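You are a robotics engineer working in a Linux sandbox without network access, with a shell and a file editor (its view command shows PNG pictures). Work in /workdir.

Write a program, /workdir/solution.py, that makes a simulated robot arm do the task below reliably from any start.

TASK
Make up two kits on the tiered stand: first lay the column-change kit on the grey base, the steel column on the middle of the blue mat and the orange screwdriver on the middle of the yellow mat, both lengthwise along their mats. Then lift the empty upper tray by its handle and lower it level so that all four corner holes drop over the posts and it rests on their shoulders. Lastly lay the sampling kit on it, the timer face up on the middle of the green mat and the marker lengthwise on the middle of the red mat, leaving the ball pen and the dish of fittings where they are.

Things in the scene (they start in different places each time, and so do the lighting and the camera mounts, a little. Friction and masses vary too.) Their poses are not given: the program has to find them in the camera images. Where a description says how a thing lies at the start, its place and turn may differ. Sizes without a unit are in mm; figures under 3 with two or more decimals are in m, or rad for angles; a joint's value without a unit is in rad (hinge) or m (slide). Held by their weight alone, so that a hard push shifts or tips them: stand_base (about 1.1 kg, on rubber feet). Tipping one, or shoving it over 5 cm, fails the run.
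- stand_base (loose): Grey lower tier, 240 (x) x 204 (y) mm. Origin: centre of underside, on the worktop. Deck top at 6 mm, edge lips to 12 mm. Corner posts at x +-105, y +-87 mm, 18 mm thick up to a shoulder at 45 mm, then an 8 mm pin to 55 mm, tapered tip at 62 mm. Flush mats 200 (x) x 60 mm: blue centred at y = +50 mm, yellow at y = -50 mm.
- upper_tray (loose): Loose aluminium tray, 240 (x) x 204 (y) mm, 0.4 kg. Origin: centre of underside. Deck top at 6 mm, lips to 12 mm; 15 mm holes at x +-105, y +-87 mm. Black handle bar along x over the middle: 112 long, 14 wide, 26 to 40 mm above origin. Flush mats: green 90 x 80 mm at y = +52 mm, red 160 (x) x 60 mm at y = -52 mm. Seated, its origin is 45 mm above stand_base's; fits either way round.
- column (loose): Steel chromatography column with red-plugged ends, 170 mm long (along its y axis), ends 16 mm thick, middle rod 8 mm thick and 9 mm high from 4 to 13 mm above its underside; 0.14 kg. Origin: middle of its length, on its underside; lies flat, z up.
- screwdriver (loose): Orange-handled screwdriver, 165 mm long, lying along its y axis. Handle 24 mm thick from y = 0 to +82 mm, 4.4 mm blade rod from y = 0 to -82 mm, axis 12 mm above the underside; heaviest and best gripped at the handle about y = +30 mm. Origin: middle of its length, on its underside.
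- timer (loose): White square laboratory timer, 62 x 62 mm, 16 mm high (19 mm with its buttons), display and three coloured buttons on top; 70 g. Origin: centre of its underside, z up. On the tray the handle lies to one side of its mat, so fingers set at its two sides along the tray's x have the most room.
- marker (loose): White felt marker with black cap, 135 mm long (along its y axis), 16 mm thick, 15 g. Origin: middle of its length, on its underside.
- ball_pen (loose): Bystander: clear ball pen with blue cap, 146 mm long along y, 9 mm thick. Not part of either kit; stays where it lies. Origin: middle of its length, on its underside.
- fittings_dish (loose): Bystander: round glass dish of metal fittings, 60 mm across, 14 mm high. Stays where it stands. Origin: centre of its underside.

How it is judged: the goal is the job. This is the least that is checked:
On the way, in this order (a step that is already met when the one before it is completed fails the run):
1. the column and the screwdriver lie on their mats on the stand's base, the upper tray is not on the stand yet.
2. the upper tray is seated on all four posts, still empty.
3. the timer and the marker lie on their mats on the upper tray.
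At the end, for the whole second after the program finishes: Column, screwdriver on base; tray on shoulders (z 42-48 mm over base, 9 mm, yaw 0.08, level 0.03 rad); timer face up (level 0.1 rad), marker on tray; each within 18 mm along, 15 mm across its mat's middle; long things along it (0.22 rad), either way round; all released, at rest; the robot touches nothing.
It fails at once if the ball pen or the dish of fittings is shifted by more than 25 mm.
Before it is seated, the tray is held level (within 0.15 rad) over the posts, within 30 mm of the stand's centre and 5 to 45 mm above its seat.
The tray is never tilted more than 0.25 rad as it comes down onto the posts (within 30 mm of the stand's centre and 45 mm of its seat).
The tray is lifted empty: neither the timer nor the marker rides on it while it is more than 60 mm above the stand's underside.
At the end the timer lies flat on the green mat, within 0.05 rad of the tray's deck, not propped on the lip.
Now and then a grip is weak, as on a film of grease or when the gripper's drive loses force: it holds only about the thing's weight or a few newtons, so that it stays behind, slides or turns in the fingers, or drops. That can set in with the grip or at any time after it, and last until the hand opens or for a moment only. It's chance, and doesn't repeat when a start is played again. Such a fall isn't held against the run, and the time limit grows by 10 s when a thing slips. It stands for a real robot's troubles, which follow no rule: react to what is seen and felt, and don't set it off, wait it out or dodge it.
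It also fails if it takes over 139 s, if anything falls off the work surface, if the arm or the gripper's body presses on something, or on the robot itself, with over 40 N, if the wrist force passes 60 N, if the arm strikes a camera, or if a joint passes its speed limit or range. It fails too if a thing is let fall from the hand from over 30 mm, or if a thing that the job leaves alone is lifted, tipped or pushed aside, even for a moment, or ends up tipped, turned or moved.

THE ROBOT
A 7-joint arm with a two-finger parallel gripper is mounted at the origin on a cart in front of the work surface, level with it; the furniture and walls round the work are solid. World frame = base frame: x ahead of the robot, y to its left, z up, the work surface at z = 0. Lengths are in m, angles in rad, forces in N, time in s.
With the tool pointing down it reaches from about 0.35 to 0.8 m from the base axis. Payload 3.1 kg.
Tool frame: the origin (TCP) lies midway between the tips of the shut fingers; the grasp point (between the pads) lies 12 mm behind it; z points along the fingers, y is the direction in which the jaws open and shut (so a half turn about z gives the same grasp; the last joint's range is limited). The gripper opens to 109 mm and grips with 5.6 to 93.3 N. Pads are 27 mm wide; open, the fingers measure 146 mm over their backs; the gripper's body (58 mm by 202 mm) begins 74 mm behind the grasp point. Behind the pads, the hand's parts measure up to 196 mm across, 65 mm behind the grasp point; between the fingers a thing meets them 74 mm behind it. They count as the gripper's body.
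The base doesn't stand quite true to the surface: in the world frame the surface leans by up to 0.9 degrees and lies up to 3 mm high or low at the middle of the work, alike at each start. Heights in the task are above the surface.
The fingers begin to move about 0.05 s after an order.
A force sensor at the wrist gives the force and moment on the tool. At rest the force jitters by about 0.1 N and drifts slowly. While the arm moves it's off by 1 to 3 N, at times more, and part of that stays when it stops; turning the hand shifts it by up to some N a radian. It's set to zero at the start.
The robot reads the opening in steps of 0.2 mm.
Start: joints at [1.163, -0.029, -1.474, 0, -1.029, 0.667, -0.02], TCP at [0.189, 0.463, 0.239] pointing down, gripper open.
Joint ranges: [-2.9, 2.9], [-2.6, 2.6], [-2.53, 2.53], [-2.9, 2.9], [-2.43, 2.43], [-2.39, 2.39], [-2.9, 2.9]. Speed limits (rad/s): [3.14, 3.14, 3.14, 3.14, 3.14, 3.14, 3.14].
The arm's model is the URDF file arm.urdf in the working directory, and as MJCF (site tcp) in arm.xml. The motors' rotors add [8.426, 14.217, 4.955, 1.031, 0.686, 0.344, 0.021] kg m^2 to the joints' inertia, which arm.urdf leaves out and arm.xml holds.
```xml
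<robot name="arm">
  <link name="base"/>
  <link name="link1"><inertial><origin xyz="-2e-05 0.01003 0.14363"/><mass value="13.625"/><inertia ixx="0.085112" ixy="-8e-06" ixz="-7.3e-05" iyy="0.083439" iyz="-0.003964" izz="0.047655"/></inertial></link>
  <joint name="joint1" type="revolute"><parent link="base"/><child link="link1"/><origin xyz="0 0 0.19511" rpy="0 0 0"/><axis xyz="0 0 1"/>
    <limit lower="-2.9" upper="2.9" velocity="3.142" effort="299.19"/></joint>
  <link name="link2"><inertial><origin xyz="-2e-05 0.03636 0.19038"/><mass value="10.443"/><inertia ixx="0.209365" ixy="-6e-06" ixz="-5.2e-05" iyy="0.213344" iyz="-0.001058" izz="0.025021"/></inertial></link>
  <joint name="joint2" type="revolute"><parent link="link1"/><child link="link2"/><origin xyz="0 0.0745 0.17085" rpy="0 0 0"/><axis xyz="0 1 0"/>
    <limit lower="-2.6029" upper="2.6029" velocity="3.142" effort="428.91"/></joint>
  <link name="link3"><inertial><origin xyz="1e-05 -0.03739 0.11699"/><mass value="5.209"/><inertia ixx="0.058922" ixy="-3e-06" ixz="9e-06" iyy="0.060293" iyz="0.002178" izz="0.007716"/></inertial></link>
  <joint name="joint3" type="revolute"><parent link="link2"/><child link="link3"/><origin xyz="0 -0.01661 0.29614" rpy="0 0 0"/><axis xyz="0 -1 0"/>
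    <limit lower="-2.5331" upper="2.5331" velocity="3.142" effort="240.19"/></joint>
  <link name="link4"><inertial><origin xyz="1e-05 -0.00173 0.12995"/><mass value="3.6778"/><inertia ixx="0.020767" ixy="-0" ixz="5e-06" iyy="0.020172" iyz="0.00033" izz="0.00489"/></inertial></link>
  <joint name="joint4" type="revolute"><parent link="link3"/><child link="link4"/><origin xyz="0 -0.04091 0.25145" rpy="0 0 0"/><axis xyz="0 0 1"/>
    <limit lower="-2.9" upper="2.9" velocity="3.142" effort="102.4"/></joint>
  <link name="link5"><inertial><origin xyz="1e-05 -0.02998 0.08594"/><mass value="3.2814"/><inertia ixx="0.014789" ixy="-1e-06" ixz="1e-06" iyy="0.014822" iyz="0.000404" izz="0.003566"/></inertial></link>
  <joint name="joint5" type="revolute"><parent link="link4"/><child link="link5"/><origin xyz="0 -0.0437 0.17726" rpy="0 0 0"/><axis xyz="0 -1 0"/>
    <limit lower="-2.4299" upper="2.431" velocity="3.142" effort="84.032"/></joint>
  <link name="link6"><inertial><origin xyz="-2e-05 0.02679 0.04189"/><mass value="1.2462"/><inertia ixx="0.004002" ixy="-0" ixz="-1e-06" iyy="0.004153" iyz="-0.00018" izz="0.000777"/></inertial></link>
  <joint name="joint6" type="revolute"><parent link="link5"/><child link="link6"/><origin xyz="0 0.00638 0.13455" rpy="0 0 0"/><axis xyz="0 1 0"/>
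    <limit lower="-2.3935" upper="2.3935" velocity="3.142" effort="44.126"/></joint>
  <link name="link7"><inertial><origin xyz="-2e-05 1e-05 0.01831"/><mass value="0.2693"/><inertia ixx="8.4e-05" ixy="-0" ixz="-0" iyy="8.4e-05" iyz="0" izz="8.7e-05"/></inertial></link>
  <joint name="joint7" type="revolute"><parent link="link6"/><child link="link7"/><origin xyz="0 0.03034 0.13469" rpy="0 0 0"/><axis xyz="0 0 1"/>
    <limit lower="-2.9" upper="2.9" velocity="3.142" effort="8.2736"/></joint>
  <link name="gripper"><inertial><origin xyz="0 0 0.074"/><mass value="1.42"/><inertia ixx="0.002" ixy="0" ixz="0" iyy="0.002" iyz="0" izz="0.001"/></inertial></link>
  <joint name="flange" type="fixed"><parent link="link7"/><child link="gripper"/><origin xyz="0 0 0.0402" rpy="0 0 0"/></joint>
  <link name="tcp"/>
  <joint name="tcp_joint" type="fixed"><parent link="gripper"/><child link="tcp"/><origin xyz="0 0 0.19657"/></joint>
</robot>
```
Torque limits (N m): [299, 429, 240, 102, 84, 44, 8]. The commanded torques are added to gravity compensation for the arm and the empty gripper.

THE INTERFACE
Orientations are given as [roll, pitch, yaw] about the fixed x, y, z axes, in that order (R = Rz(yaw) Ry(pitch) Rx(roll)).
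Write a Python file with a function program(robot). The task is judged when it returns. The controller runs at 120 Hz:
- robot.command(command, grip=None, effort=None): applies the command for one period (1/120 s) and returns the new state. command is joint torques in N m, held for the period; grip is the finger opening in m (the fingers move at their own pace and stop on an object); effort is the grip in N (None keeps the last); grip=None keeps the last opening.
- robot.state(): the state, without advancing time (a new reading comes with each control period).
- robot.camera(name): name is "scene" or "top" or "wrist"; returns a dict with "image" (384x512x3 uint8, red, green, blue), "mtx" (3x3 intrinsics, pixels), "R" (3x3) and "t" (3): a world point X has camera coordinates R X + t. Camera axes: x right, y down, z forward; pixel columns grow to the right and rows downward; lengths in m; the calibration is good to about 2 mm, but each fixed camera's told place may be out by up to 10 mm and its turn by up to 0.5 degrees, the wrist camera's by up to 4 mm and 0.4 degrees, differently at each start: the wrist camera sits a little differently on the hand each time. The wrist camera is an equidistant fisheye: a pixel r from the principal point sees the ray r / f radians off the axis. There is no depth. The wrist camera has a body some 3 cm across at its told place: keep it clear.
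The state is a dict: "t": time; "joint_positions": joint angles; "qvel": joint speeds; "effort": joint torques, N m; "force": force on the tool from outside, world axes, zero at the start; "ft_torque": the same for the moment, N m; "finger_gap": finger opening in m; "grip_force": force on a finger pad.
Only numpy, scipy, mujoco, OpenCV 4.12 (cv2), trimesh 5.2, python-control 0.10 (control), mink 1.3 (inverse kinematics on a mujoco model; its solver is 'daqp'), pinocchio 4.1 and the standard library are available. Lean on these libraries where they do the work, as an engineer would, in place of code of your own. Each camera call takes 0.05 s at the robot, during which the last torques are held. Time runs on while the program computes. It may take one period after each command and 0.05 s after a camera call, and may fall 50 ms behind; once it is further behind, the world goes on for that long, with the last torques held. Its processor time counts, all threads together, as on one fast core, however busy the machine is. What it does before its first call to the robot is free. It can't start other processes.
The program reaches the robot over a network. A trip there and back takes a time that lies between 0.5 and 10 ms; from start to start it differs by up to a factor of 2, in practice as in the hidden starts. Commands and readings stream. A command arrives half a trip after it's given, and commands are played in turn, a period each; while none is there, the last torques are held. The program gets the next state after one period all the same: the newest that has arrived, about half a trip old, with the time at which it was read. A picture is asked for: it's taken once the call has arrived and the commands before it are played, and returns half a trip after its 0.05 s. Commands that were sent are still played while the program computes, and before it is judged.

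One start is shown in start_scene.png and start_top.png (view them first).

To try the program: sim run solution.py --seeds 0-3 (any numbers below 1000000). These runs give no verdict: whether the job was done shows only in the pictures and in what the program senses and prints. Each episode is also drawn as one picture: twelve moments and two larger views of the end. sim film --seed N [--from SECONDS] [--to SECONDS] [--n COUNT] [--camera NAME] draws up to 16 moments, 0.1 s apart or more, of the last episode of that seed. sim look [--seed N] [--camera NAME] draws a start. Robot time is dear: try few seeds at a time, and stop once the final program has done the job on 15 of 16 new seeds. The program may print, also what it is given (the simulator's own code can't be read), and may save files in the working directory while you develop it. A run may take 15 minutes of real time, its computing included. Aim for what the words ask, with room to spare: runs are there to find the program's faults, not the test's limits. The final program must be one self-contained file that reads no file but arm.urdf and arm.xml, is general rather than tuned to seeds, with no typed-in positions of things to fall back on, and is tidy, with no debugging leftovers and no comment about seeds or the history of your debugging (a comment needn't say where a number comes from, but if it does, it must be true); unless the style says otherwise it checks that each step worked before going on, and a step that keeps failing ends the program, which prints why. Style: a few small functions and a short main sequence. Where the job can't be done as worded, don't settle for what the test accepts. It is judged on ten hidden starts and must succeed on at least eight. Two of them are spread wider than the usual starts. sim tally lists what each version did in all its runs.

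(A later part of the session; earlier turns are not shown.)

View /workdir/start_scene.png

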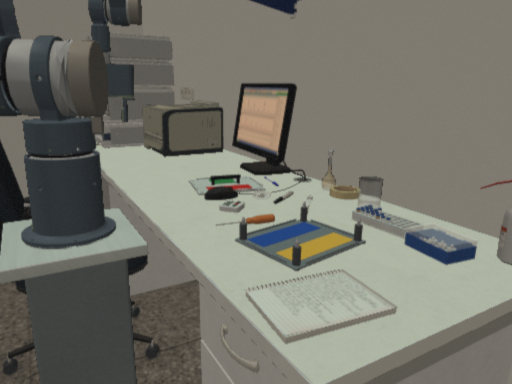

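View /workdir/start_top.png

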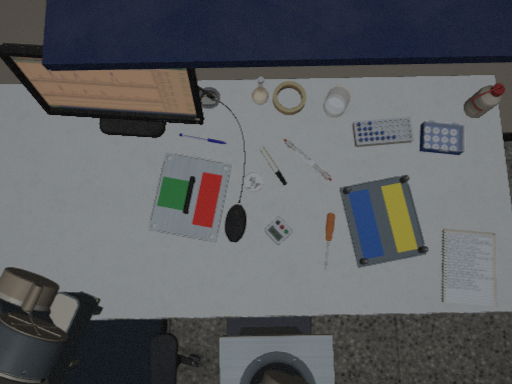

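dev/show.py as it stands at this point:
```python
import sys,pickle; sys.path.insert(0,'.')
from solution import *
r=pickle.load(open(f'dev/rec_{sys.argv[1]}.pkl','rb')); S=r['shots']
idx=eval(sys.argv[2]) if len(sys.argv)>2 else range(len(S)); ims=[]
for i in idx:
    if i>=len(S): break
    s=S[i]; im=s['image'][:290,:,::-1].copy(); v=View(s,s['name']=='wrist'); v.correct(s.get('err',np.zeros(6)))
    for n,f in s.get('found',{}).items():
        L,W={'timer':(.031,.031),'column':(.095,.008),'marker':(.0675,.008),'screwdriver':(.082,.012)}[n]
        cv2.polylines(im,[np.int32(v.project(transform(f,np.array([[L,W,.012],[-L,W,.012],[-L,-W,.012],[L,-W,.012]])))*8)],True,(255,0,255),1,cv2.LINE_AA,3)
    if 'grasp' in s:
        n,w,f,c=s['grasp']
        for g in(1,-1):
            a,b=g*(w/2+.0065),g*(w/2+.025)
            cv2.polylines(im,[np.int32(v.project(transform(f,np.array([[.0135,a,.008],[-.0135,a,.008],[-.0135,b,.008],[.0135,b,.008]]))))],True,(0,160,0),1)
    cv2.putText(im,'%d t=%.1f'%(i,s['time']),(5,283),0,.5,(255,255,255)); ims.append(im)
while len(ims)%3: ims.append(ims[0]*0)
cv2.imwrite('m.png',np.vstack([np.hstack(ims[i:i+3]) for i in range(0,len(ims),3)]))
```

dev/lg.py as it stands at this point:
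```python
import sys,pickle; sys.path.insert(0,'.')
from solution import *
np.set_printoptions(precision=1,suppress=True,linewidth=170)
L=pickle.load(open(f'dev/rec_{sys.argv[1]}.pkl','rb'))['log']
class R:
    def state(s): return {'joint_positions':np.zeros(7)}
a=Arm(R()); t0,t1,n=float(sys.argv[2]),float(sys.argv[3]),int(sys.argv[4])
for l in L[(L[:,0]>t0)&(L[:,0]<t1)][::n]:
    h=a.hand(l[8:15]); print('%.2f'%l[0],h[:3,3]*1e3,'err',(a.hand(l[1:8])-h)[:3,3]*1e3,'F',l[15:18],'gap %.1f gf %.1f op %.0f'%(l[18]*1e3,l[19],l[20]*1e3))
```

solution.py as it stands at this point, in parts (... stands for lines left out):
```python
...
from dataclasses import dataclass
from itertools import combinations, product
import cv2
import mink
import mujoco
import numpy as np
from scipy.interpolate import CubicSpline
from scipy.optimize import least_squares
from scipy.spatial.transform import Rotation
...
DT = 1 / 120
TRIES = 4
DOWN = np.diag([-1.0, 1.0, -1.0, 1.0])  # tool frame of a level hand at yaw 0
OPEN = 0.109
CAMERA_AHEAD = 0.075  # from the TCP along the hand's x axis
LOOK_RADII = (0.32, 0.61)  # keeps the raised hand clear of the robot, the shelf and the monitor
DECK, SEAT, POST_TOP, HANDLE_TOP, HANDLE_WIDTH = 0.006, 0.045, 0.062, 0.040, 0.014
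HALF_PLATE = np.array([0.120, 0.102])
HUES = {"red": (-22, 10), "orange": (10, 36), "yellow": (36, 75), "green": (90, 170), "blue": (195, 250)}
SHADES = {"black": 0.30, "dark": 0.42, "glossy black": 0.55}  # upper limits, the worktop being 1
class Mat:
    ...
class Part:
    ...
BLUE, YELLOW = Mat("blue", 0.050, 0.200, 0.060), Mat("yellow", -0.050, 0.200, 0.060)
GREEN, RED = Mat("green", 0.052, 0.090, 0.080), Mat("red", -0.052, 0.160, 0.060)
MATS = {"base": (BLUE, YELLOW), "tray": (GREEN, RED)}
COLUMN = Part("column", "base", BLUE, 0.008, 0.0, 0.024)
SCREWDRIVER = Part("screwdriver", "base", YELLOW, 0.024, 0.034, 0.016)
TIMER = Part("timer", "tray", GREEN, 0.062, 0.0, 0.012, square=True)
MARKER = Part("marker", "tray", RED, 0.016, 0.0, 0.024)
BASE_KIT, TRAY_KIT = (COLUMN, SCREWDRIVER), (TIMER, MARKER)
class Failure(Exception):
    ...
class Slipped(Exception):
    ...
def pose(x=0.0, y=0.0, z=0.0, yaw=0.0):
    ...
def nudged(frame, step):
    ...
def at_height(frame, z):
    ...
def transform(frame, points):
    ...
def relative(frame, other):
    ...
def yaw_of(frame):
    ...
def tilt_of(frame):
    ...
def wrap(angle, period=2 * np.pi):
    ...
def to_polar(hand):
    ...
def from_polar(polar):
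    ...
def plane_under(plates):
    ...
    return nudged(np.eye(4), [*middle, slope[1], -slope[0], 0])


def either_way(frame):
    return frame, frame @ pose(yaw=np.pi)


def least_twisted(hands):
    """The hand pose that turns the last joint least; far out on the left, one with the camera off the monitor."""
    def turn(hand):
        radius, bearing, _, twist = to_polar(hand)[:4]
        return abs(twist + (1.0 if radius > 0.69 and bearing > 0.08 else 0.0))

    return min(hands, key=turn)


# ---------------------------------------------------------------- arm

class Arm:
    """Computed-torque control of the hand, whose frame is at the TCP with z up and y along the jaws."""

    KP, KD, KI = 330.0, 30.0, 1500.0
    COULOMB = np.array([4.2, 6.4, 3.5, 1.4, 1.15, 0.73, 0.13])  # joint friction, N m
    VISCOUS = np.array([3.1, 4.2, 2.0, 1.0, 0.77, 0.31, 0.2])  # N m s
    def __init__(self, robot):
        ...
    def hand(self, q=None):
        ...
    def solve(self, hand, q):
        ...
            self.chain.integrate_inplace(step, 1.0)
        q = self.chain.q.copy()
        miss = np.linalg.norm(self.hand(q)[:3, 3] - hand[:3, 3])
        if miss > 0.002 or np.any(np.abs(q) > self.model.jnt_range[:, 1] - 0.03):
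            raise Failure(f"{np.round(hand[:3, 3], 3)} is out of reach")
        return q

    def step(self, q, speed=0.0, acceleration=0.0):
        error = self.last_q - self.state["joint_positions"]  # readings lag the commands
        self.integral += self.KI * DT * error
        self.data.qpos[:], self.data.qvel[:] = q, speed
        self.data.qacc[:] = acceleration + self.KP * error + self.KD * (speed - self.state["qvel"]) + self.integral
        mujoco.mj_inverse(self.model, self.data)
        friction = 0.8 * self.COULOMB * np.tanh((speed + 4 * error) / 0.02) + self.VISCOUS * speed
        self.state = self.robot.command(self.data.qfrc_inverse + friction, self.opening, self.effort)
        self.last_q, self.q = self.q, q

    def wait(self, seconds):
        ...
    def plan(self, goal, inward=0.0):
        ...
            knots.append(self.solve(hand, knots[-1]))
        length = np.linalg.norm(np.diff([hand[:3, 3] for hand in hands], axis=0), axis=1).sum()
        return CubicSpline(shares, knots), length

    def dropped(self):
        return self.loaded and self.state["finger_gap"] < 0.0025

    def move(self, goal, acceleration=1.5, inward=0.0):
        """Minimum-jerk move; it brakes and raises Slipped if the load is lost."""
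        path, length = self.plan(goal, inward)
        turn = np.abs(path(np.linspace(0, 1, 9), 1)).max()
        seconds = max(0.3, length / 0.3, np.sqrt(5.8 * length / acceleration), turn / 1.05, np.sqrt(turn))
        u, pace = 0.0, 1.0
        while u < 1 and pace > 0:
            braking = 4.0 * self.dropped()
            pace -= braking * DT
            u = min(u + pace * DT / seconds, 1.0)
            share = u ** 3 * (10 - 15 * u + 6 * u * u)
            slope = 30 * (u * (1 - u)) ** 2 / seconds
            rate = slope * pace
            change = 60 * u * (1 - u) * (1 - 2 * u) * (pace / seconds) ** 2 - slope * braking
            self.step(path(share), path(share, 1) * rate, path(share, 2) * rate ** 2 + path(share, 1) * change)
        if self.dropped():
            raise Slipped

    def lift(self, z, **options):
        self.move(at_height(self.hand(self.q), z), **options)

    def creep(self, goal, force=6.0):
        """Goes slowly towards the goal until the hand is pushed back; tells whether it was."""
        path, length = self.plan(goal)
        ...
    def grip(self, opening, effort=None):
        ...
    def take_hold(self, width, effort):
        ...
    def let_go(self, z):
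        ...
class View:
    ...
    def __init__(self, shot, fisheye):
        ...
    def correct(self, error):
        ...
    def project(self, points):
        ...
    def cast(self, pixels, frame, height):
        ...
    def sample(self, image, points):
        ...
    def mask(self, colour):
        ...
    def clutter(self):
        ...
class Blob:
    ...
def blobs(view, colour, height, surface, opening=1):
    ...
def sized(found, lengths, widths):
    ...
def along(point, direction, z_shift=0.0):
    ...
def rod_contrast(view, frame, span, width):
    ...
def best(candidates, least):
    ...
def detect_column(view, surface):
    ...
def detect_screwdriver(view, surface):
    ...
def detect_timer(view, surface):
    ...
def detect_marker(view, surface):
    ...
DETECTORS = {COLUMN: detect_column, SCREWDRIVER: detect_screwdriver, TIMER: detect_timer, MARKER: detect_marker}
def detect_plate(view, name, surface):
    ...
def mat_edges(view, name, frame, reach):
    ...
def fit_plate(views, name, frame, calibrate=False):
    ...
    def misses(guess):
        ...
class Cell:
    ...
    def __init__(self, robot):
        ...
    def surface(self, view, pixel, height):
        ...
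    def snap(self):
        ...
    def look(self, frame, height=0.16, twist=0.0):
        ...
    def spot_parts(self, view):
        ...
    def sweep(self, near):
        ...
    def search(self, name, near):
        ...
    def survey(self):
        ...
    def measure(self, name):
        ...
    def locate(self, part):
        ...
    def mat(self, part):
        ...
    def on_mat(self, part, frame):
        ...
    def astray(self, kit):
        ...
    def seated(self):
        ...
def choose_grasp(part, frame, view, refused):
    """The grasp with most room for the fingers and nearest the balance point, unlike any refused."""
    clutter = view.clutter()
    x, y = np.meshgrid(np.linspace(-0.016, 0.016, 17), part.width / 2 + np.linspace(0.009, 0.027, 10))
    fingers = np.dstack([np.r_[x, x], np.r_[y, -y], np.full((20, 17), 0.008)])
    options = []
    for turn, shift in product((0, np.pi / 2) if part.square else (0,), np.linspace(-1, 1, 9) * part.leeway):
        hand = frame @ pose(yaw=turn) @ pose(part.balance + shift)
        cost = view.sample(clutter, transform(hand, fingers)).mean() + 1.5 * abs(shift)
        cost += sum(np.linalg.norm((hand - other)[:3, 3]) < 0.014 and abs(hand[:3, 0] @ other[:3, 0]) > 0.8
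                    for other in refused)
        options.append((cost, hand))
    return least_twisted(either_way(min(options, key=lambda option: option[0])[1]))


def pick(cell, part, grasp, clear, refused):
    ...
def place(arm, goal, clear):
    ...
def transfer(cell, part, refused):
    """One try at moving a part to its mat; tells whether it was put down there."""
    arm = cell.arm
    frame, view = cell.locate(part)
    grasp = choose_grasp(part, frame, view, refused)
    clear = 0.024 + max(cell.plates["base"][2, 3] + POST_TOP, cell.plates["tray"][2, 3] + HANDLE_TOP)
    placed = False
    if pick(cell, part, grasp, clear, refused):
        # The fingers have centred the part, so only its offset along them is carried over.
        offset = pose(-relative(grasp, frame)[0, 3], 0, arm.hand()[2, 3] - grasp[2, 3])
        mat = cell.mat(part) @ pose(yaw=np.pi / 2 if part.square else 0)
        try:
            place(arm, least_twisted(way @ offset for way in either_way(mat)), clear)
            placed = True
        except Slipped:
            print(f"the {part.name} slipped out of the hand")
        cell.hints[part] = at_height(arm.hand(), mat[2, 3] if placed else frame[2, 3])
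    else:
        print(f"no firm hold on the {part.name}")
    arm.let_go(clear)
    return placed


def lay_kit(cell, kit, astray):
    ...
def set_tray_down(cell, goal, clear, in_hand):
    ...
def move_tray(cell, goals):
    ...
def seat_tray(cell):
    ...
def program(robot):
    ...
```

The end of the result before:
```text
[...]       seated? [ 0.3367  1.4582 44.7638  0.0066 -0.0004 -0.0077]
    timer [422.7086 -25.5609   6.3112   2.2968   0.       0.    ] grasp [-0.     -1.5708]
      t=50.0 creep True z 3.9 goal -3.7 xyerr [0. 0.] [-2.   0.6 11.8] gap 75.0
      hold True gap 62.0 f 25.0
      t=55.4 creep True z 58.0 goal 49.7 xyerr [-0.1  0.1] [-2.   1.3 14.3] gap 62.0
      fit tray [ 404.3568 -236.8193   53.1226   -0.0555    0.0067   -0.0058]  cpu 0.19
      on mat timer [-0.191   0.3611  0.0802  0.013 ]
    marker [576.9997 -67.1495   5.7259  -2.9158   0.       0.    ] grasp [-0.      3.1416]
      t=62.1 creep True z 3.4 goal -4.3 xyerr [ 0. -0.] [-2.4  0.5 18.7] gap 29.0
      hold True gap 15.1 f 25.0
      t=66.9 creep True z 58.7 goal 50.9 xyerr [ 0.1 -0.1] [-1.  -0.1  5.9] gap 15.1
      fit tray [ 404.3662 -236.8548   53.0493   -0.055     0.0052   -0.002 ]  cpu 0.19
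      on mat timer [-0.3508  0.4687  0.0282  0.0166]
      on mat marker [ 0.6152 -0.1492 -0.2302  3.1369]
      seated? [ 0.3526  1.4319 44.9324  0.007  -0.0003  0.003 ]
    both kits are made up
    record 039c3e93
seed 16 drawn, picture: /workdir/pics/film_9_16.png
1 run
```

```bash
cd /workdir; python3 dev/show.py 0399dba5 'range(8,14)'; cp m.png m2.png; sim film --seed 26 --from 27 --to 35.6 --n 12 --camera scene; python3 - <<'E'
import pickle,cv2,numpy as np
out,L=pickle.load(open('dev/p1.pkl','rb'))
a=cv2.resize(out[1]['image'][70:200,190:320,::-1],None,fx=5,fy=5); b=cv2.resize(out[0]['image'][20:150,0:220,::-1],None,fx=5,fy=5)
cv2.imwrite('m3.png',cv2.convertScaleAbs(np.hstack([a,b]),alpha=1.7))
E
```

View /workdir/m2.png

View /workdir/m3.png

```text
picture: /workdir/pics/part_1_26.png
```

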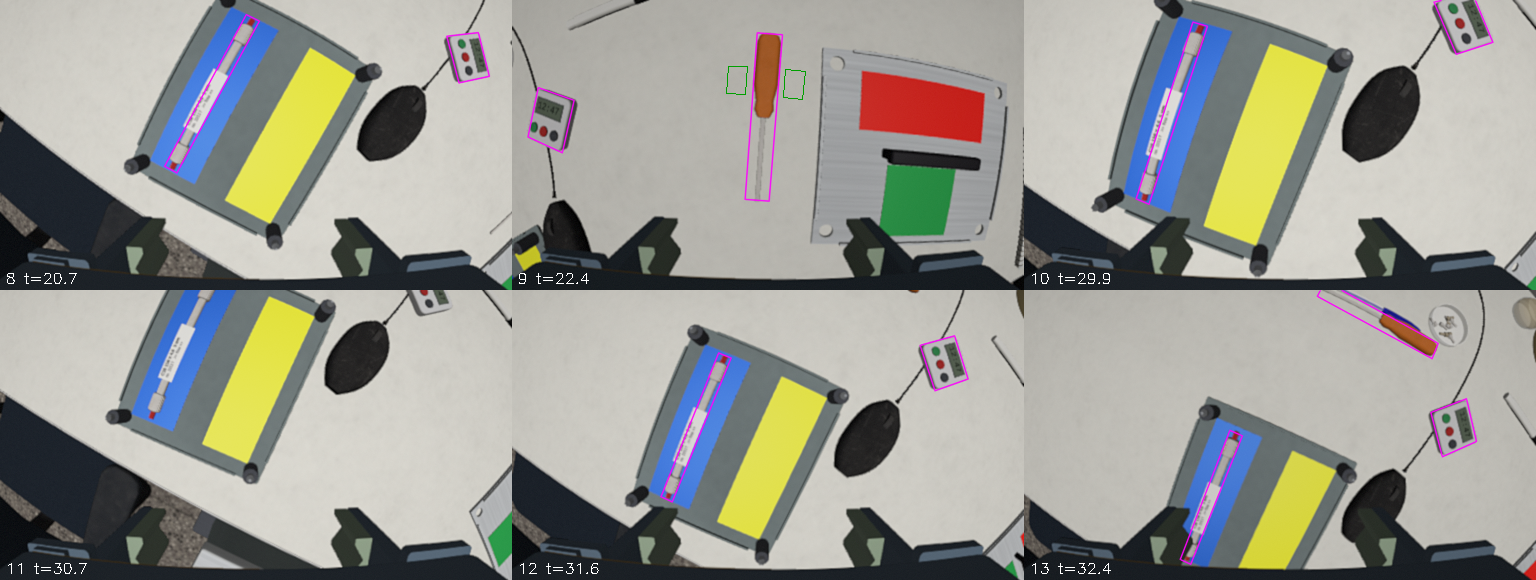

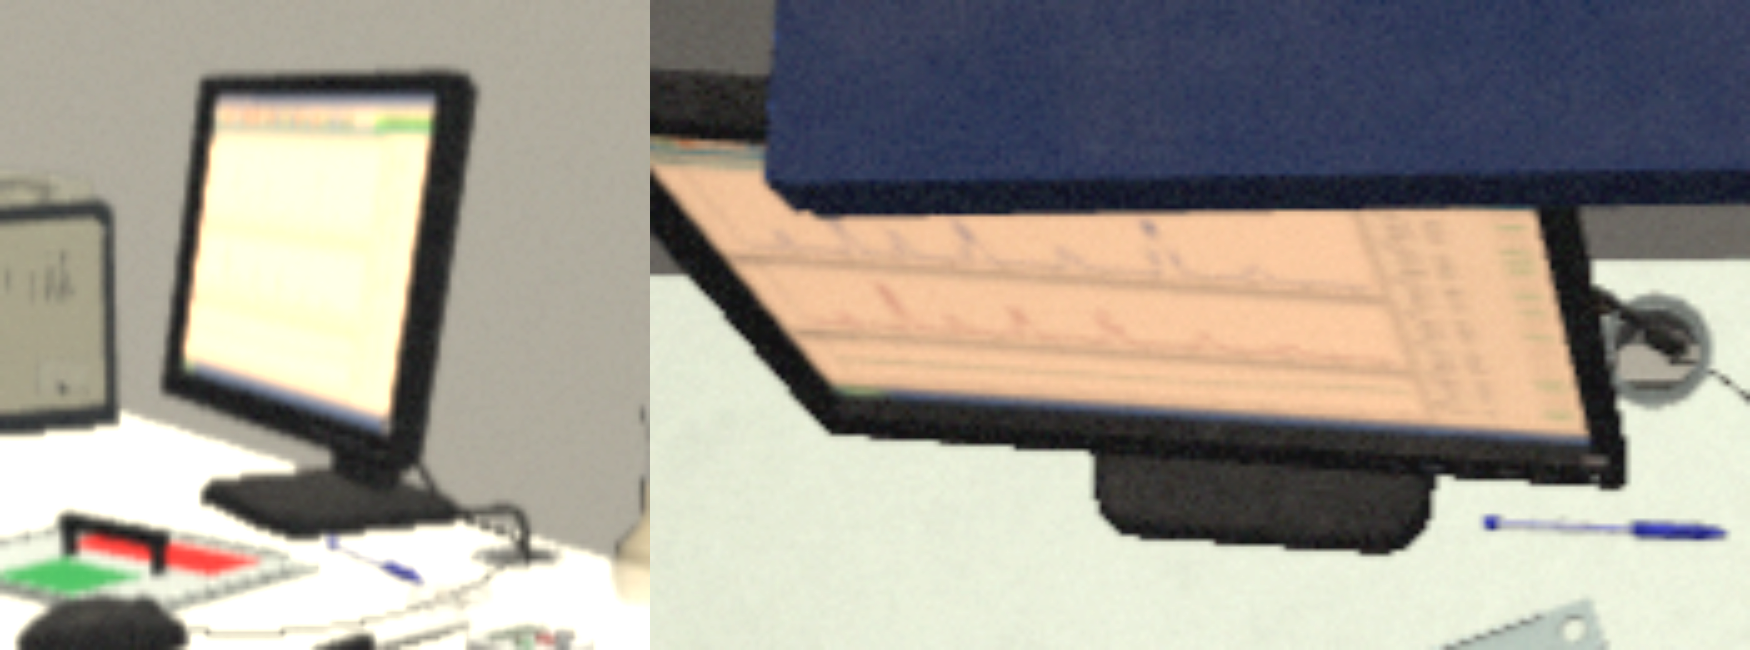

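```bash
cd /workdir; python3 dev/lg.py 0399dba5 35.3 36 3; python3 - <<'E'
import pickle,numpy as np
out,L=pickle.load(open('dev/p1.pkl','rb'))
def ray(o,u,v): return -o['R'].T@o['t'], o['R'].T@np.linalg.solve(o['mtx'],[u,v,1])
for a,b in (((268,162),(194,117)),((222.5,148),(36.4,106.4))):
    c,d=ray(out[1],*a);e,f=ray(out[0],*b); s=np.linalg.lstsq(np.c_[d,-f],e-c,rcond=None)[0]; print(c+s[0]*d,e+s[1]*f)
c,d=ray(out[1],279,85); print(c+d*(.21-c[1])/d[1])
E
```

```text
35.31 [681.7 192.3  88.3] err [ 2.7  0.2 -1. ] F [-15.2  -0.    9.5] gap 37.0 gf 0.0 op 37
35.33 [681.3 192.2  86.4] err [ 3.1  0.3 -1.4] F [-17.7   0.8  10.7] gap 37.0 gf 0.0 op 37
35.36 [680.5 192.1  83. ] err [ 3.9  0.5 -1.4] F [-18.2   1.   11.1] gap 37.0 gf 0.0 op 37
35.38 [679.5 191.8  78.3] err [ 4.9  0.8 -0.8] F [-18.3   0.5  10.9] gap 37.0 gf 0.0 op 37
35.41 [678.2 191.5  72.5] err [6.2 1.1 0.1] F [-19.2   0.3  10.3] gap 37.0 gf 0.0 op 37
35.43 [676.8 191.2  66.1] err [7.6 1.4 1.1] F [-21.2  -0.4   9.9] gap 37.0 gf 0.0 op 37
35.46 [675.4 190.8  59.6] err [9.  1.8 1.9] F [-23.1  -0.5  10. ] gap 37.0 gf 0.0 op 37
35.48 [674.1 190.5  53.6] err [10.3  2.1  2.3] F [-26.2  -0.9   9.7] gap 37.0 gf 0.0 op 37
35.51 [673.  190.2  48.4] err [11.4  2.4  2. ] F [-29.9  -0.7  10.9] gap 37.0 gf 0.0 op 37
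35.53 [672.2 190.   44.2] err [12.3  2.5  1.2] F [-32.8  -1.3  11.9] gap 37.0 gf 0.0 op 37
35.56 [671.5 190.   41. ] err [12.9  2.6  0.1] F [-35.3  -1.3  13.3] gap 37.0 gf 0.0 op 37
35.58 [671.  189.9  38.7] err [13.4  2.7 -1. ] F [-37.2  -0.8  13.2] gap 37.0 gf 0.0 op 37
35.61 [670.7 189.9  37. ] err [13.8  2.7 -1.9] F [-39.1  -0.7  14.6] gap 37.0 gf 0.0 op 37
[0.75820023 0.20195714 0.08733756] [0.74281808 0.21126466 0.08329018]
[0.79672864 0.65201809 0.08008278] [0.78310081 0.65862893 0.07825209]
[0.80899993 0.21       0.36672921]
```

```bash
cd /workdir; python3 - <<'E'
import re
s=open('solution.py').read()
def R(a,b):
    global s
    assert s.count(a)==1,a
    s=s.replace(a,b)
def between(a,b,new):
    global s
    i=s.index(a); j=s.index(b,i) if b else len(s)
    s=s[:i]+new+s[j:]
between('def least_twisted(','# ---------------------------------------------------------------- arm','''def hits_monitor(hand):
    """Whether the gripper's body or the wrist camera would enter the space of the monitor, which leans back."""
    body = [[x, y, 0.077] for x in (-0.029, 0.029) for y in np.linspace(-0.101, 0.101, 21)]
    camera = [[CAMERA_AHEAD + x, y, 0.16] for x in (-0.02, 0.02) for y in (-0.02, 0.02)]
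    x, y, z = transform(hand, np.array(body + camera)).T
    return bool(np.any((x > 0.730 + 0.2 * z) & (y > 0.197)))


def least_twisted(hands):
    """Of equivalent hand poses, the one that turns the last joint least and keeps off the monitor."""
    def cost(hand):
        twist = abs(to_polar(hand)[3])
        return twist + 10 * hits_monitor(hand) + 20 * (twist > 2.8)

    return min(hands, key=cost)


''')
R('def move(self, goal, acceleration=1.5, inward=0.0):','def move(self, goal, inward=0.0):')
R('''"""Minimum-jerk move; it brakes and raises Slipped if the load is lost."""
''','''"""Minimum-jerk move, gentler with a load; it brakes and raises Slipped if the load is lost."""
        speed, acceleration = (0.19, 0.6) if self.loaded else (0.32, 1.5)
''')
R('length / 0.3,','length / speed,')
R('def lift(self, z, **options):','def lift(self, z):')
R(', z), **options)',', z))')
s=re.sub(r', acceleration=0\.[1-9]','',s)
R('clear = 0.024 +','clear = 0.020 +')
R('''        hand = frame @ pose(yaw=turn) @ pose(part.balance + shift)
''','''        hand = least_twisted(either_way(frame @ pose(yaw=turn) @ pose(part.balance + shift)))
        if hits_monitor(hand):
            continue
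''')
R('''    return least_twisted(either_way(min(options, key=lambda option: option[0])[1]))
''','''    if not options:
        raise Failure(f"the {part.name} lies too near the monitor to be gripped")
    return min(options, key=lambda option: option[0])[1]
''')
open('solution.py','w').write(s)
E
grep -n "acceleration" solution.py; . dev/inj.sh; inj '{2:2.0,5:1.9,7:1.7}' 26 | grep -v 'fit base'
```

```text
203:    def step(self, q, speed=0.0, acceleration=0.0):
207:        self.data.qacc[:] = acceleration + self.KP * error + self.KD * (speed - self.state["qvel"]) + self.integral
235:        speed, acceleration = (0.19, 0.6) if self.loaded else (0.32, 1.5)
238:        seconds = max(0.3, length / speed, np.sqrt(5.8 * length / acceleration), turn / 1.05, np.sqrt(turn))
seed 26: ran (97.88 s, 0.66 s of it while the program computed)
  peaks (forces smoothed over 0.04 s; joint_speed as a share of its limit): {'wrist_N': 7.2, 'joint_speed': 0.62}
  printed:
      fit tray [ 446.5116 -326.6313    6.7901    1.2282    0.0064    0.0061]  cpu 0.14
    column [481.8295   3.8077   4.5012   3.1309   0.       0.    ] grasp [-0.      3.1416]
      t=13.6 creep True z 3.4 goal -5.5 xyerr [-0.  0.] [-0.4  0.6 19.4] gap 20.9
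      hold True gap 8.8 f 25.0
      t=18.8 creep True z 9.9 goal 1.9 xyerr [ 0.2 -0. ] [-0.3 -0.5  9.8] gap 8.8
      on mat column [0.7997 0.4105 0.003  3.1372]
    screwdriver [ 532.153  -170.1541    4.9939   -0.3833    0.        0.    ] grasp [34.  0.]
      t=25.3 creep True z 4.4 goal -5.0 xyerr [0.1 0.1] [-0.4  0.7 12. ] gap 37.0
      hold True gap 22.7 f 25.0
    the screwdriver slipped out of the hand
      on mat column [0.343  0.3564 0.0074 3.1388]
    screwdriver [504.3055  66.5128   3.6275   0.0546   0.       0.    ] grasp [46.  0.]
      t=33.3 creep True z 2.7 goal -6.4 xyerr [ 0.1 -0. ] [-1.1  0.8 20.3] gap 37.0
      hold True gap 22.7 f 24.9
      t=38.1 creep True z 12.2 goal 2.5 xyerr [0.1 0.1] [ 0.1 -0.5  6.7] gap 22.7
      on mat column [0.602  0.3966 0.0011 3.1373]
      on mat screwdriver [ 0.1751  0.2844 -0.3023 -0.0082]
      fit tray [ 446.5479 -326.5461    6.7199    1.228     0.0097    0.0051]  cpu 0.16
      t=45.7 creep False z 23.8 goal 23.7 xyerr [-0.1  0. ] [ 0.1  0.6 -0.2] gap 40.0
      hold True gap 13.6 f 70.0
      fit tray [378.9508 251.4225  93.8129  -3.0686  -0.0079   0.0019]  cpu 0.16
      t=52.7 creep True z 69.0 goal 61.2 xyerr [-0.  0.] [-1.  -0.8 13. ] gap 13.7
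      fit tray [379.4864 250.7555  48.5279  -3.0608  -0.0062   0.0059]  cpu 0.13
      seated? [ 0.0955 -0.2729 44.8371 -3.1413  0.0011  0.0023]
    timer [622.2605  63.4207   3.1291  -2.1556   0.       0.    ] grasp [0.     3.1416]
      t=59.4 creep True z 2.2 goal -6.9 xyerr [-0.   0.1] [ 0.8 -1.1 10.5] gap 75.0
      hold True gap 62.0 f 25.0
    the timer slipped out of the hand
    timer [438.3079 190.3056  54.6493  -1.6467   0.       0.    ] grasp [-12.       3.1416]
      t=68.8 creep True z 53.8 goal 44.6 xyerr [0.  0.1] [ 1.1 -0.1  7.5] gap 75.0
      hold True gap 62.0 f 24.9
      t=72.8 creep True z 55.3 goal 47.7 xyerr [ 0.  -0.1] [ 0.1 -0.5  6.1] gap 62.0
      fit tray [379.4523 250.7505  48.7727  -3.061   -0.006    0.0147]  cpu 0.19
      on mat timer [0.1005 0.9705 0.0758 1.5446]
    marker [704.7349 -60.0762   3.5469   1.448    0.       0.    ] grasp [-0. -0.]
      t=80.5 creep True z 2.7 goal -6.5 xyerr [0. 0.] [-0.1 -0.3 16.3] gap 29.0
      hold True gap 15.1 f 24.9
    the marker slipped out of the hand
    marker [680.7584  36.1041   3.2244   1.1072   0.       0.    ] grasp [-0. -0.]
      t=88.4 creep True z 2.1 goal -6.8 xyerr [0.  0.1] [-0.3 -0.9 24. ] gap 29.0
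      hold True gap 15.8 f 25.0
      t=94.1 creep True z 54.5 goal 46.7 xyerr [ 0.1 -0. ] [-0.9 -0.6 10.2] gap 15.8
      fit tray [379.4683 250.7503  48.7653  -3.0612  -0.0063   0.0131]  cpu 0.16
      on mat timer [0.1367 1.0751 0.0832 1.5369]
      on mat marker [-1.8941 -0.883   0.2675  3.1383]
      seated? [ 0.0754 -0.2776 45.0742  3.1416  0.0011  0.0095]
    both kits are made up
    record 0399dba5
seed 26 drawn, picture: /workdir/pics/film_10_26.png
1 run
```

```bash
cd /workdir; sed -n '1,150p;225,300p;520,800p' solution.py; awk 'length>120' solution.py; python3 -m pyflakes solution.py
```

```text
"""Makes up the two kits on the tiered stand.

The top camera finds the base and the tray roughly. The wrist camera, calibrated on the base's
mats, measures everything that is gripped and checks everything that is put down. Heights are
settled by touch. Poses are 4x4 matrices; the x axis of a long part runs along it.
"""
from dataclasses import dataclass
from itertools import combinations, product

import cv2
import mink
import mujoco
import numpy as np
from scipy.interpolate import CubicSpline
from scipy.optimize import least_squares
from scipy.spatial.transform import Rotation

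cv2.setNumThreads(1)

DT = 1 / 120
TRIES = 4
DOWN = np.diag([-1.0, 1.0, -1.0, 1.0])  # tool frame of a level hand at yaw 0
OPEN = 0.109
CAMERA_AHEAD = 0.075  # from the TCP along the hand's x axis
LOOK_RADII = (0.32, 0.61)  # keeps the raised hand clear of the robot, the shelf and the monitor
DECK, SEAT, POST_TOP, HANDLE_TOP, HANDLE_WIDTH = 0.006, 0.045, 0.062, 0.040, 0.014
HALF_PLATE = np.array([0.120, 0.102])
HUES = {"red": (-22, 10), "orange": (10, 36), "yellow": (36, 75), "green": (90, 170), "blue": (195, 250)}
SHADES = {"black": 0.30, "dark": 0.42, "glossy black": 0.55}  # upper limits, the worktop being 1


@dataclass(frozen=True)
class Mat:
    colour: str
    y: float
    length: float
    width: float


@dataclass(frozen=True)
class Part:
    name: str
    plate: str
    mat: Mat
    width: float  # between the pads
    balance: float  # where along its x axis it is best gripped
    leeway: float  # how far the grip may be moved from there
    square: bool = False


BLUE, YELLOW = Mat("blue", 0.050, 0.200, 0.060), Mat("yellow", -0.050, 0.200, 0.060)
GREEN, RED = Mat("green", 0.052, 0.090, 0.080), Mat("red", -0.052, 0.160, 0.060)
MATS = {"base": (BLUE, YELLOW), "tray": (GREEN, RED)}
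COLUMN = Part("column", "base", BLUE, 0.008, 0.0, 0.024)
SCREWDRIVER = Part("screwdriver", "base", YELLOW, 0.024, 0.034, 0.016)
TIMER = Part("timer", "tray", GREEN, 0.062, 0.0, 0.012, square=True)
MARKER = Part("marker", "tray", RED, 0.016, 0.0, 0.024)
BASE_KIT, TRAY_KIT = (COLUMN, SCREWDRIVER), (TIMER, MARKER)


class Failure(Exception):
    """A step that cannot be completed."""


class Slipped(Exception):
    """The fingers have shut on nothing while they carried a load."""


# ---------------------------------------------------------------- geometry

def pose(x=0.0, y=0.0, z=0.0, yaw=0.0):
    return nudged(np.eye(4), [x, y, z, 0, 0, yaw])


def nudged(frame, step):
    """The frame after a shift and a rotation vector, both in its own axes."""
    change = np.eye(4)
    change[:3, 3] = step[:3]
    change[:3, :3] = cv2.Rodrigues(np.array(step[3:6], float))[0]
    return frame @ change


def at_height(frame, z):
    frame = frame.copy()
    frame[2, 3] = z
    return frame


def transform(frame, points):
    return points @ frame[:3, :3].T + frame[:3, 3]


def relative(frame, other):
    return np.linalg.inv(frame) @ other


def yaw_of(frame):
    return np.arctan2(frame[1, 0], frame[0, 0])


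def tilt_of(frame):
    return np.arccos(min(frame[2, 2], 1.0))


def wrap(angle, period=2 * np.pi):
    return (angle + period / 2) % period - period / 2


def to_polar(hand):
    """Radius, bearing, height, twist (yaw less bearing), pitch and roll: the space hands move in."""
    x, y, z = hand[:3, 3]
    yaw, pitch, roll = Rotation.from_matrix(hand[:3, :3]).as_euler("ZYX")
    bearing = np.arctan2(y, x)
    return np.array([np.hypot(x, y), bearing, z, wrap(yaw - bearing), pitch, roll])


def from_polar(polar):
    radius, bearing, z, twist, pitch, roll = polar
    hand = pose(radius * np.cos(bearing), radius * np.sin(bearing), z)
    hand[:3, :3] = Rotation.from_euler("ZYX", [bearing + twist, pitch, roll]).as_matrix()
    return hand


def plane_under(plates):
    """Frame of the plane that best fits the plates' undersides, with its origin midway between them."""
    corners = np.array([[x, y, 0] for x in (-0.1, 0.1) for y in (-0.1, 0.1)])
    points = np.vstack([transform(plate, corners) for plate in plates])
    middle = points.mean(axis=0)
    slope = np.linalg.lstsq((points - middle)[:, :2], (points - middle)[:, 2], rcond=None)[0]
    return nudged(np.eye(4), [*middle, slope[1], -slope[0], 0])


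def either_way(frame):
    return frame, frame @ pose(yaw=np.pi)


def hits_monitor(hand):
    """Whether the gripper's body or the wrist camera would enter the space of the monitor, which leans back."""
    body = [[x, y, 0.077] for x in (-0.029, 0.029) for y in np.linspace(-0.101, 0.101, 21)]
    camera = [[CAMERA_AHEAD + x, y, 0.16] for x in (-0.02, 0.02) for y in (-0.02, 0.02)]
    x, y, z = transform(hand, np.array(body + camera)).T
    return bool(np.any((x > 0.730 + 0.2 * z) & (y > 0.197)))


def least_twisted(hands):
    """Of equivalent hand poses, the one that turns the last joint least and keeps off the monitor."""
    def cost(hand):
        twist = abs(to_polar(hand)[3])
        return twist + 10 * hits_monitor(hand) + 20 * (twist > 2.8)

        for hand in hands[1:]:
            knots.append(self.solve(hand, knots[-1]))
        length = np.linalg.norm(np.diff([hand[:3, 3] for hand in hands], axis=0), axis=1).sum()
        return CubicSpline(shares, knots), length

    def dropped(self):
        return self.loaded and self.state["finger_gap"] < 0.0025

    def move(self, goal, inward=0.0):
        """Minimum-jerk move, gentler with a load; it brakes and raises Slipped if the load is lost."""
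        speed, acceleration = (0.19, 0.6) if self.loaded else (0.32, 1.5)
        path, length = self.plan(goal, inward)
        turn = np.abs(path(np.linspace(0, 1, 9), 1)).max()
        seconds = max(0.3, length / speed, np.sqrt(5.8 * length / acceleration), turn / 1.05, np.sqrt(turn))
        u, pace = 0.0, 1.0
        while u < 1 and pace > 0:
            braking = 4.0 * self.dropped()
            pace -= braking * DT
            u = min(u + pace * DT / seconds, 1.0)
            share = u ** 3 * (10 - 15 * u + 6 * u * u)
            slope = 30 * (u * (1 - u)) ** 2 / seconds
            rate = slope * pace
            change = 60 * u * (1 - u) * (1 - 2 * u) * (pace / seconds) ** 2 - slope * braking
            self.step(path(share), path(share, 1) * rate, path(share, 2) * rate ** 2 + path(share, 1) * change)
        if self.dropped():
            raise Slipped

    def lift(self, z):
        self.move(at_height(self.hand(self.q), z))

    def creep(self, goal, force=6.0):
        """Goes slowly towards the goal until the hand is pushed back; tells whether it was."""
        path, length = self.plan(goal)
        self.wait(0.1)
        rest = np.array(self.state["force"])
        share = rate = 0.0
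        while share < 1:
            rate = min(rate + 0.25 * DT / length, 0.02 / length)
            share += rate * DT
            self.step(path(share), path(share, 1) * rate)
            if self.dropped():
                raise Slipped
            push = self.state["force"] - rest
            if push[2] > force or np.linalg.norm(push) > 2 * force:
                self.q = self.last_q = np.array(self.state["joint_positions"])
                return True
        return False

    def grip(self, opening, effort=None):
        """Orders the fingers and waits until they stand still."""
        self.opening, self.effort = opening, effort or self.effort
        gaps = [self.state["finger_gap"]]
        while len(gaps) < 40 and abs(gaps[-1] - opening) > 0.001:
            self.wait(0.05)
            gaps.append(self.state["finger_gap"])
            if len(gaps) > 5 and np.ptp(gaps[-4:]) < 0.0003:
                break

    def take_hold(self, width, effort):
        """Shuts the fingers and tells whether they hold something of this width firmly."""
        self.grip(0.0, effort)
        self.loaded = 0.6 * width < self.state["finger_gap"] < width + 0.009 and self.state["grip_force"] > effort / 2
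        return self.loaded

    def let_go(self, z):
        """Opens the fingers a little, just clear of what they may be resting on, and rises to height z."""
        self.loaded = False
        self.lift(self.hand()[2, 3] + 0.001)
        if self.opening == 0 and self.state["finger_gap"] > 0.0025:
            self.grip(min(self.state["finger_gap"] + 0.012, OPEN))
            self.wait(0.1)
        self.lift(z)


# ---------------------------------------------------------------- pictures

        self.camera_error = np.zeros(6)
        self.worktop = np.eye(4)
        self.plates = {}
        self.hints = {}

    def surface(self, view, pixel, height):
        """Frame of the deck or worktop that carries the thing seen at a pixel."""
        for frame in sorted(self.plates.values(), key=lambda frame: -frame[2, 3]):
            if np.all(np.abs(view.cast(pixel, frame, DECK + height)[0, :2]) < HALF_PLATE):
                return frame @ pose(z=DECK)
        return self.worktop

    def snap(self):
        self.arm.wait(0.2)
        view = View(self.robot.camera("wrist"), fisheye=True)
        view.correct(self.camera_error)
        return view

    def look(self, frame, height=0.16, twist=0.0):
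        """Takes a picture from above a frame's origin, with the TCP `height` over it."""
        x, y, z = frame[:3, 3]
        polar = to_polar(pose(x, y, z + height, np.arctan2(y, x) + twist) @ pose(-CAMERA_AHEAD))
        polar[0] = np.clip(polar[0], *LOOK_RADII)
        self.arm.opening = OPEN
        self.arm.move(from_polar(polar))
        return self.snap()

    def spot_parts(self, view):
        found = {part: detect(view, self.surface) for part, detect in DETECTORS.items()}
        found = {part: frame for part, frame in found.items() if frame is not None}
        self.hints.update(found)
        return found

    def sweep(self, near):
        """Pictures that between them cover the work, the nearest to a frame first."""
        spots = [from_polar([radius, bearing, 0, 0, 0, 0])
                 for bearing in (0, 0.5, -0.5) for radius in (0.40, 0.50, 0.59, 0.68)]
        for spot in sorted(spots, key=lambda spot: np.linalg.norm((spot - near)[:2, 3] * (1, 2))):
            yield self.look(spot, 0.19)

    def search(self, name, near):
        for view in self.sweep(near):
            frame = detect_plate(view, name, self.surface)
            if frame is not None:
                return frame
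        raise Failure(f"cannot find the {name}")

    def survey(self):
        """Finds both plates and the worktop, and calibrates the wrist camera on the base."""
        top = View(self.robot.camera("top"), fisheye=False)
        for name in MATS:
            frame = detect_plate(top, name, self.surface)
            self.plates[name] = self.search(name, self.arm.hand()) if frame is None else frame
        views = [self.look(self.plates["base"], height, twist)
                 for height, twist in ((0.10, 1.4), (0.19, 0.0), (0.13, -1.4))]
        rough = detect_plate(views[1], "base", self.surface)
        base, self.camera_error = fit_plate(views, "base", self.plates["base"] if rough is None else rough, True)
        if base is None:
            raise Failure("cannot calibrate the wrist camera on the base's mats")
        self.plates["base"] = base
        self.measure("tray")
        self.worktop = plane_under(self.plates.values())

    def measure(self, name):
        """Looks at a plate, searching for it if it has moved, and notes its pose; returns the picture."""
        for _ in range(TRIES):
            guess = self.plates[name]
            view = self.look(guess, 0.16)
            rough = detect_plate(view, name, self.surface)
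            frame = fit_plate([view], name, guess if rough is None else rough)[0]
            if frame is None:
                self.plates[name] = self.search(name, guess) if rough is None else rough
                continue
            self.plates[name] = frame
            if np.linalg.norm((frame - guess)[:3, 3]) < 0.04:
                return view
        raise Failure(f"cannot measure where the {name} is")

    def locate(self, part):
        """Finds a part, searching for it if need be; returns its pose and a picture from close above."""
        sweep = self.sweep(self.hints.get(part, self.worktop))
        while True:
            if part in self.hints:
                view = self.look(self.hints.pop(part), 0.12)
                if part in self.spot_parts(view):
                    return self.hints[part], view
            view = next(sweep, None)
            if view is None:
                raise Failure(f"cannot find the {part.name}")
            self.spot_parts(view)

    def mat(self, part):
        return self.plates[part.plate] @ pose(0, part.mat.y, DECK)

    def on_mat(self, part, frame):
        offset = relative(self.mat(part), frame)
        askew = wrap(yaw_of(offset), np.pi / 2 if part.square else np.pi)
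        return np.all(np.abs(offset[:3, 3]) < (0.011, 0.008, 0.010)) and abs(askew) < 0.13

    def astray(self, kit):
        """The parts of a kit that a fresh picture does not show on their mats."""
        found = self.spot_parts(self.measure(kit[0].plate))
        return [part for part in kit if part not in found or not self.on_mat(part, found[part])]

    def seated(self):
        offset = relative(self.plates["base"], self.plates["tray"])
        return (np.hypot(*offset[:2, 3]) < 0.007 and abs(offset[2, 3] - SEAT) < 0.004
                and tilt_of(offset) < 0.03 and abs(wrap(yaw_of(offset), np.pi)) < 0.06)


# ---------------------------------------------------------------- handling

def choose_grasp(part, frame, view, refused):
    """The grasp with most room for the fingers and nearest the balance point, unlike any refused."""
    clutter = view.clutter()
    x, y = np.meshgrid(np.linspace(-0.016, 0.016, 17), part.width / 2 + np.linspace(0.009, 0.027, 10))
    fingers = np.dstack([np.r_[x, x], np.r_[y, -y], np.full((20, 17), 0.008)])
    options = []
    for turn, shift in product((0, np.pi / 2) if part.square else (0,), np.linspace(-1, 1, 9) * part.leeway):
        hand = least_twisted(either_way(frame @ pose(yaw=turn) @ pose(part.balance + shift)))
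        if hits_monitor(hand):
            continue
        cost = view.sample(clutter, transform(hand, fingers)).mean() + 1.5 * abs(shift)
        cost += sum(np.linalg.norm((hand - other)[:3, 3]) < 0.014 and abs(hand[:3, 0] @ other[:3, 0]) > 0.8
                    for other in refused)
        options.append((cost, hand))
    if not options:
        raise Failure(f"the {part.name} lies too near the monitor to be gripped")
    return min(options, key=lambda option: option[0])[1]


def pick(cell, part, grasp, clear, refused):
    """Feels for the ground with a finger on each side of the part, and grips just above it."""
    arm, floor = cell.arm, grasp[2, 3]
    arm.opening = part.width + 0.013
    arm.move(at_height(grasp, clear))
    arm.grip(arm.opening)
    if all(np.any(np.abs(relative(plate, grasp)[:2, 3]) > HALF_PLATE + 0.03) for plate in cell.plates.values()):
        arm.lift(floor + 0.030)
    else:  # a post or the handle may be in the way
        arm.lift(min(clear, floor + POST_TOP + 0.008))
    arm.creep(at_height(grasp, floor - 0.010))
    touched = arm.hand()[2, 3]
    if touched > floor + 0.011:
        refused.append(grasp)
        return False
    arm.lift(touched + 0.002)
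    return arm.take_hold(part.width, 25.0)


def place(arm, goal, clear):
    """Carries the held part over at the clear height and lowers it until it rests."""
    arm.lift(clear)
    arm.move(at_height(goal, clear))
    arm.lift(goal[2, 3] + 0.022)
    arm.creep(at_height(goal, goal[2, 3] - 0.008))
    if arm.hand()[2, 3] > goal[2, 3] + 0.004:  # it hangs askew: loosen the grip and press it flat
        arm.grip(0.0, 6.0)
        arm.creep(at_height(goal, goal[2, 3] - 0.001))


def transfer(cell, part, refused):
    """One try at moving a part to its mat; tells whether it was put down there."""
    arm = cell.arm
    frame, view = cell.locate(part)
    grasp = choose_grasp(part, frame, view, refused)
    clear = 0.020 + max(cell.plates["base"][2, 3] + POST_TOP, cell.plates["tray"][2, 3] + HANDLE_TOP)
    placed = False
    if pick(cell, part, grasp, clear, refused):
        # The fingers have centred the part, so only its offset along them is carried over.
        offset = pose(-relative(grasp, frame)[0, 3], 0, arm.hand()[2, 3] - grasp[2, 3])
        mat = cell.mat(part) @ pose(yaw=np.pi / 2 if part.square else 0)
        try:
            place(arm, least_twisted(way @ offset for way in either_way(mat)), clear)
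            placed = True
        except Slipped:
            print(f"the {part.name} slipped out of the hand")
        cell.hints[part] = at_height(arm.hand(), mat[2, 3] if placed else frame[2, 3])
    else:
        print(f"no firm hold on the {part.name}")
    arm.let_go(clear)
    return placed


def lay_kit(cell, kit, astray):
    """Moves the parts that are astray until one picture shows all of the kit on its mats."""
    refused = []
    for _ in range(len(kit) + TRIES):
        if astray and transfer(cell, astray[0], refused):
            astray = cell.astray(kit)
    if astray:
        raise Failure(f"cannot get the {astray[0].name} onto its mat")


def set_tray_down(cell, goal, clear, in_hand):
    """Carries the held tray to a pose and lowers it level; tells whether it went all the way down."""
    arm = cell.arm
    goal = least_twisted(way @ np.linalg.inv(in_hand) for way in either_way(goal)) @ in_hand
    arm.lift(clear)
    inward = 0.0
    if np.linalg.norm((goal - arm.hand())[:2, 3]) > 0.3:  # cross on the near side, away from the pen and the dish
        inward = max(0.0, (to_polar(goal)[0] + to_polar(arm.hand())[0]) / 2 - 0.43)
    arm.move(at_height(goal @ np.linalg.inv(in_hand), clear), inward=inward)

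    seen = fit_plate([cell.snap()], "tray", arm.hand() @ in_hand)[0]  # it may have slid in the fingers
    if seen is not None:
        in_hand = relative(arm.hand(), seen)
    hand = goal @ np.linalg.inv(in_hand)
    arm.move(at_height(hand, hand[2, 3] + 0.028))
    arm.wait(0.3)
    arm.creep(at_height(hand, hand[2, 3] - 0.008), force=9.0)
    return arm.hand()[2, 3] < hand[2, 3] + 0.005


def move_tray(cell, goals):
    """Takes the tray by its handle and leaves it at the first of the goals where it goes all the way down."""
    arm, tray = cell.arm, cell.plates["tray"]
    grasp = least_twisted(either_way(tray @ pose(z=0.017)))
    clear = cell.plates["base"][2, 3] + POST_TOP + 0.047 + 0.16 * np.sin(tilt_of(tray))
    arm.opening = 0.040
    arm.move(grasp @ pose(z=0.075))
    arm.grip(arm.opening)
    arm.move(grasp @ pose(z=0.034))
    if arm.creep(grasp) or not arm.take_hold(HANDLE_WIDTH, 70.0):
        print("no firm hold on the tray")
    else:
        in_hand = relative(grasp, tray)
        try:
            for goal in goals:
                if set_tray_down(cell, goal, clear, in_hand):
                    break
                print("the tray did not go all the way down")
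        except Slipped:
            print("the tray slipped out of the hand")
        left = arm.hand() @ in_hand
        cell.plates["tray"] = pose(*left[:2, 3], tray[2, 3], yaw_of(left)) if arm.dropped() else left
    arm.let_go(clear + 0.025)
    cell.measure("tray")


def seat_tray(cell):
    """Seats the tray. After a miss it is taken off the base, and the base and its kit are checked again."""
    cell.measure("tray")
    parking = cell.plates["tray"]
    for _ in range(TRIES + 1):
        if np.linalg.norm((cell.plates["tray"] - cell.plates["base"])[:2, 3]) < 0.27:
            move_tray(cell, [parking])
            continue
        if cell.plates["tray"] is not parking:
            lay_kit(cell, BASE_KIT, cell.astray(BASE_KIT))
        move_tray(cell, [cell.plates["base"] @ pose(z=SEAT), parking])
        if cell.seated():
            return
    raise Failure("cannot seat the tray")


def program(robot):
    cell = Cell(robot)
    try:
        cell.survey()
        lay_kit(cell, BASE_KIT, astray=BASE_KIT)
        seat_tray(cell)
        lay_kit(cell, TRAY_KIT, astray=TRAY_KIT)
        if not cell.seated():
            raise Failure("the tray has come off its seat")
        print("both kits are made up")
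    except Failure as failure:
        print(f"stopped: {failure}")
    cell.arm.wait(0.3)
```

```bash
cd /workdir; python3 - <<'E'
s=open('solution.py').read()
def R(a,b):
    global s
    assert s.count(a)==1,a
    s=s.replace(a,b)
R('0.024, 0.034, 0.016)','0.024, 0.030, 0.016)')
R('take_hold(part.width, 25.0)','take_hold(part.width, 20.0)')
R('arm.lift(goal[2, 3] + 0.022)','arm.lift(goal[2, 3] + 0.035)')
R('for _ in range(TRIES + 1):','for tries in range(TRIES + 1):')
R('if cell.plates["tray"] is not parking:','if tries:')
R('''def look(self, frame, height=0.16, twist=0.0):''','''def look(self, frame, height, twist=0.0):''')
open('solution.py','w').write(s)
E
sim run solution.py --seeds 100-103
```

```text
seed 100: ran (77.1 s, 0.13 s of it while the program computed)
  peaks (forces smoothed over 0.04 s; joint_speed as a share of its limit): {'wrist_N': 6.91, 'joint_speed': 0.62}
  printed:
    both kits are made up
seed 101: ran (76.3 s, 0.17 s of it while the program computed)
  peaks (forces smoothed over 0.04 s; joint_speed as a share of its limit): {'wrist_N': 7.44, 'joint_speed': 0.62}
  printed:
    both kits are made up
seed 102: ran (82.63 s, 0.14 s of it while the program computed)
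  peaks (forces smoothed over 0.04 s; joint_speed as a share of its limit): {'wrist_N': 7.52, 'joint_speed': 0.62}
  printed:
    no firm hold on the marker
    both kits are made up
seed 103: ran (79.77 s, 0.12 s of it while the program computed)
  peaks (forces smoothed over 0.04 s; joint_speed as a share of its limit): {'wrist_N': 8.37, 'joint_speed': 0.62}
  printed:
    both kits are made up
seed 100 drawn, picture: /workdir/pics/film_14_100.png
seed 101 drawn, picture: /workdir/pics/film_14_101.png
seed 102 drawn, picture: /workdir/pics/film_14_102.png
seed 103 drawn, picture: /workdir/pics/film_14_103.png
4 run
```

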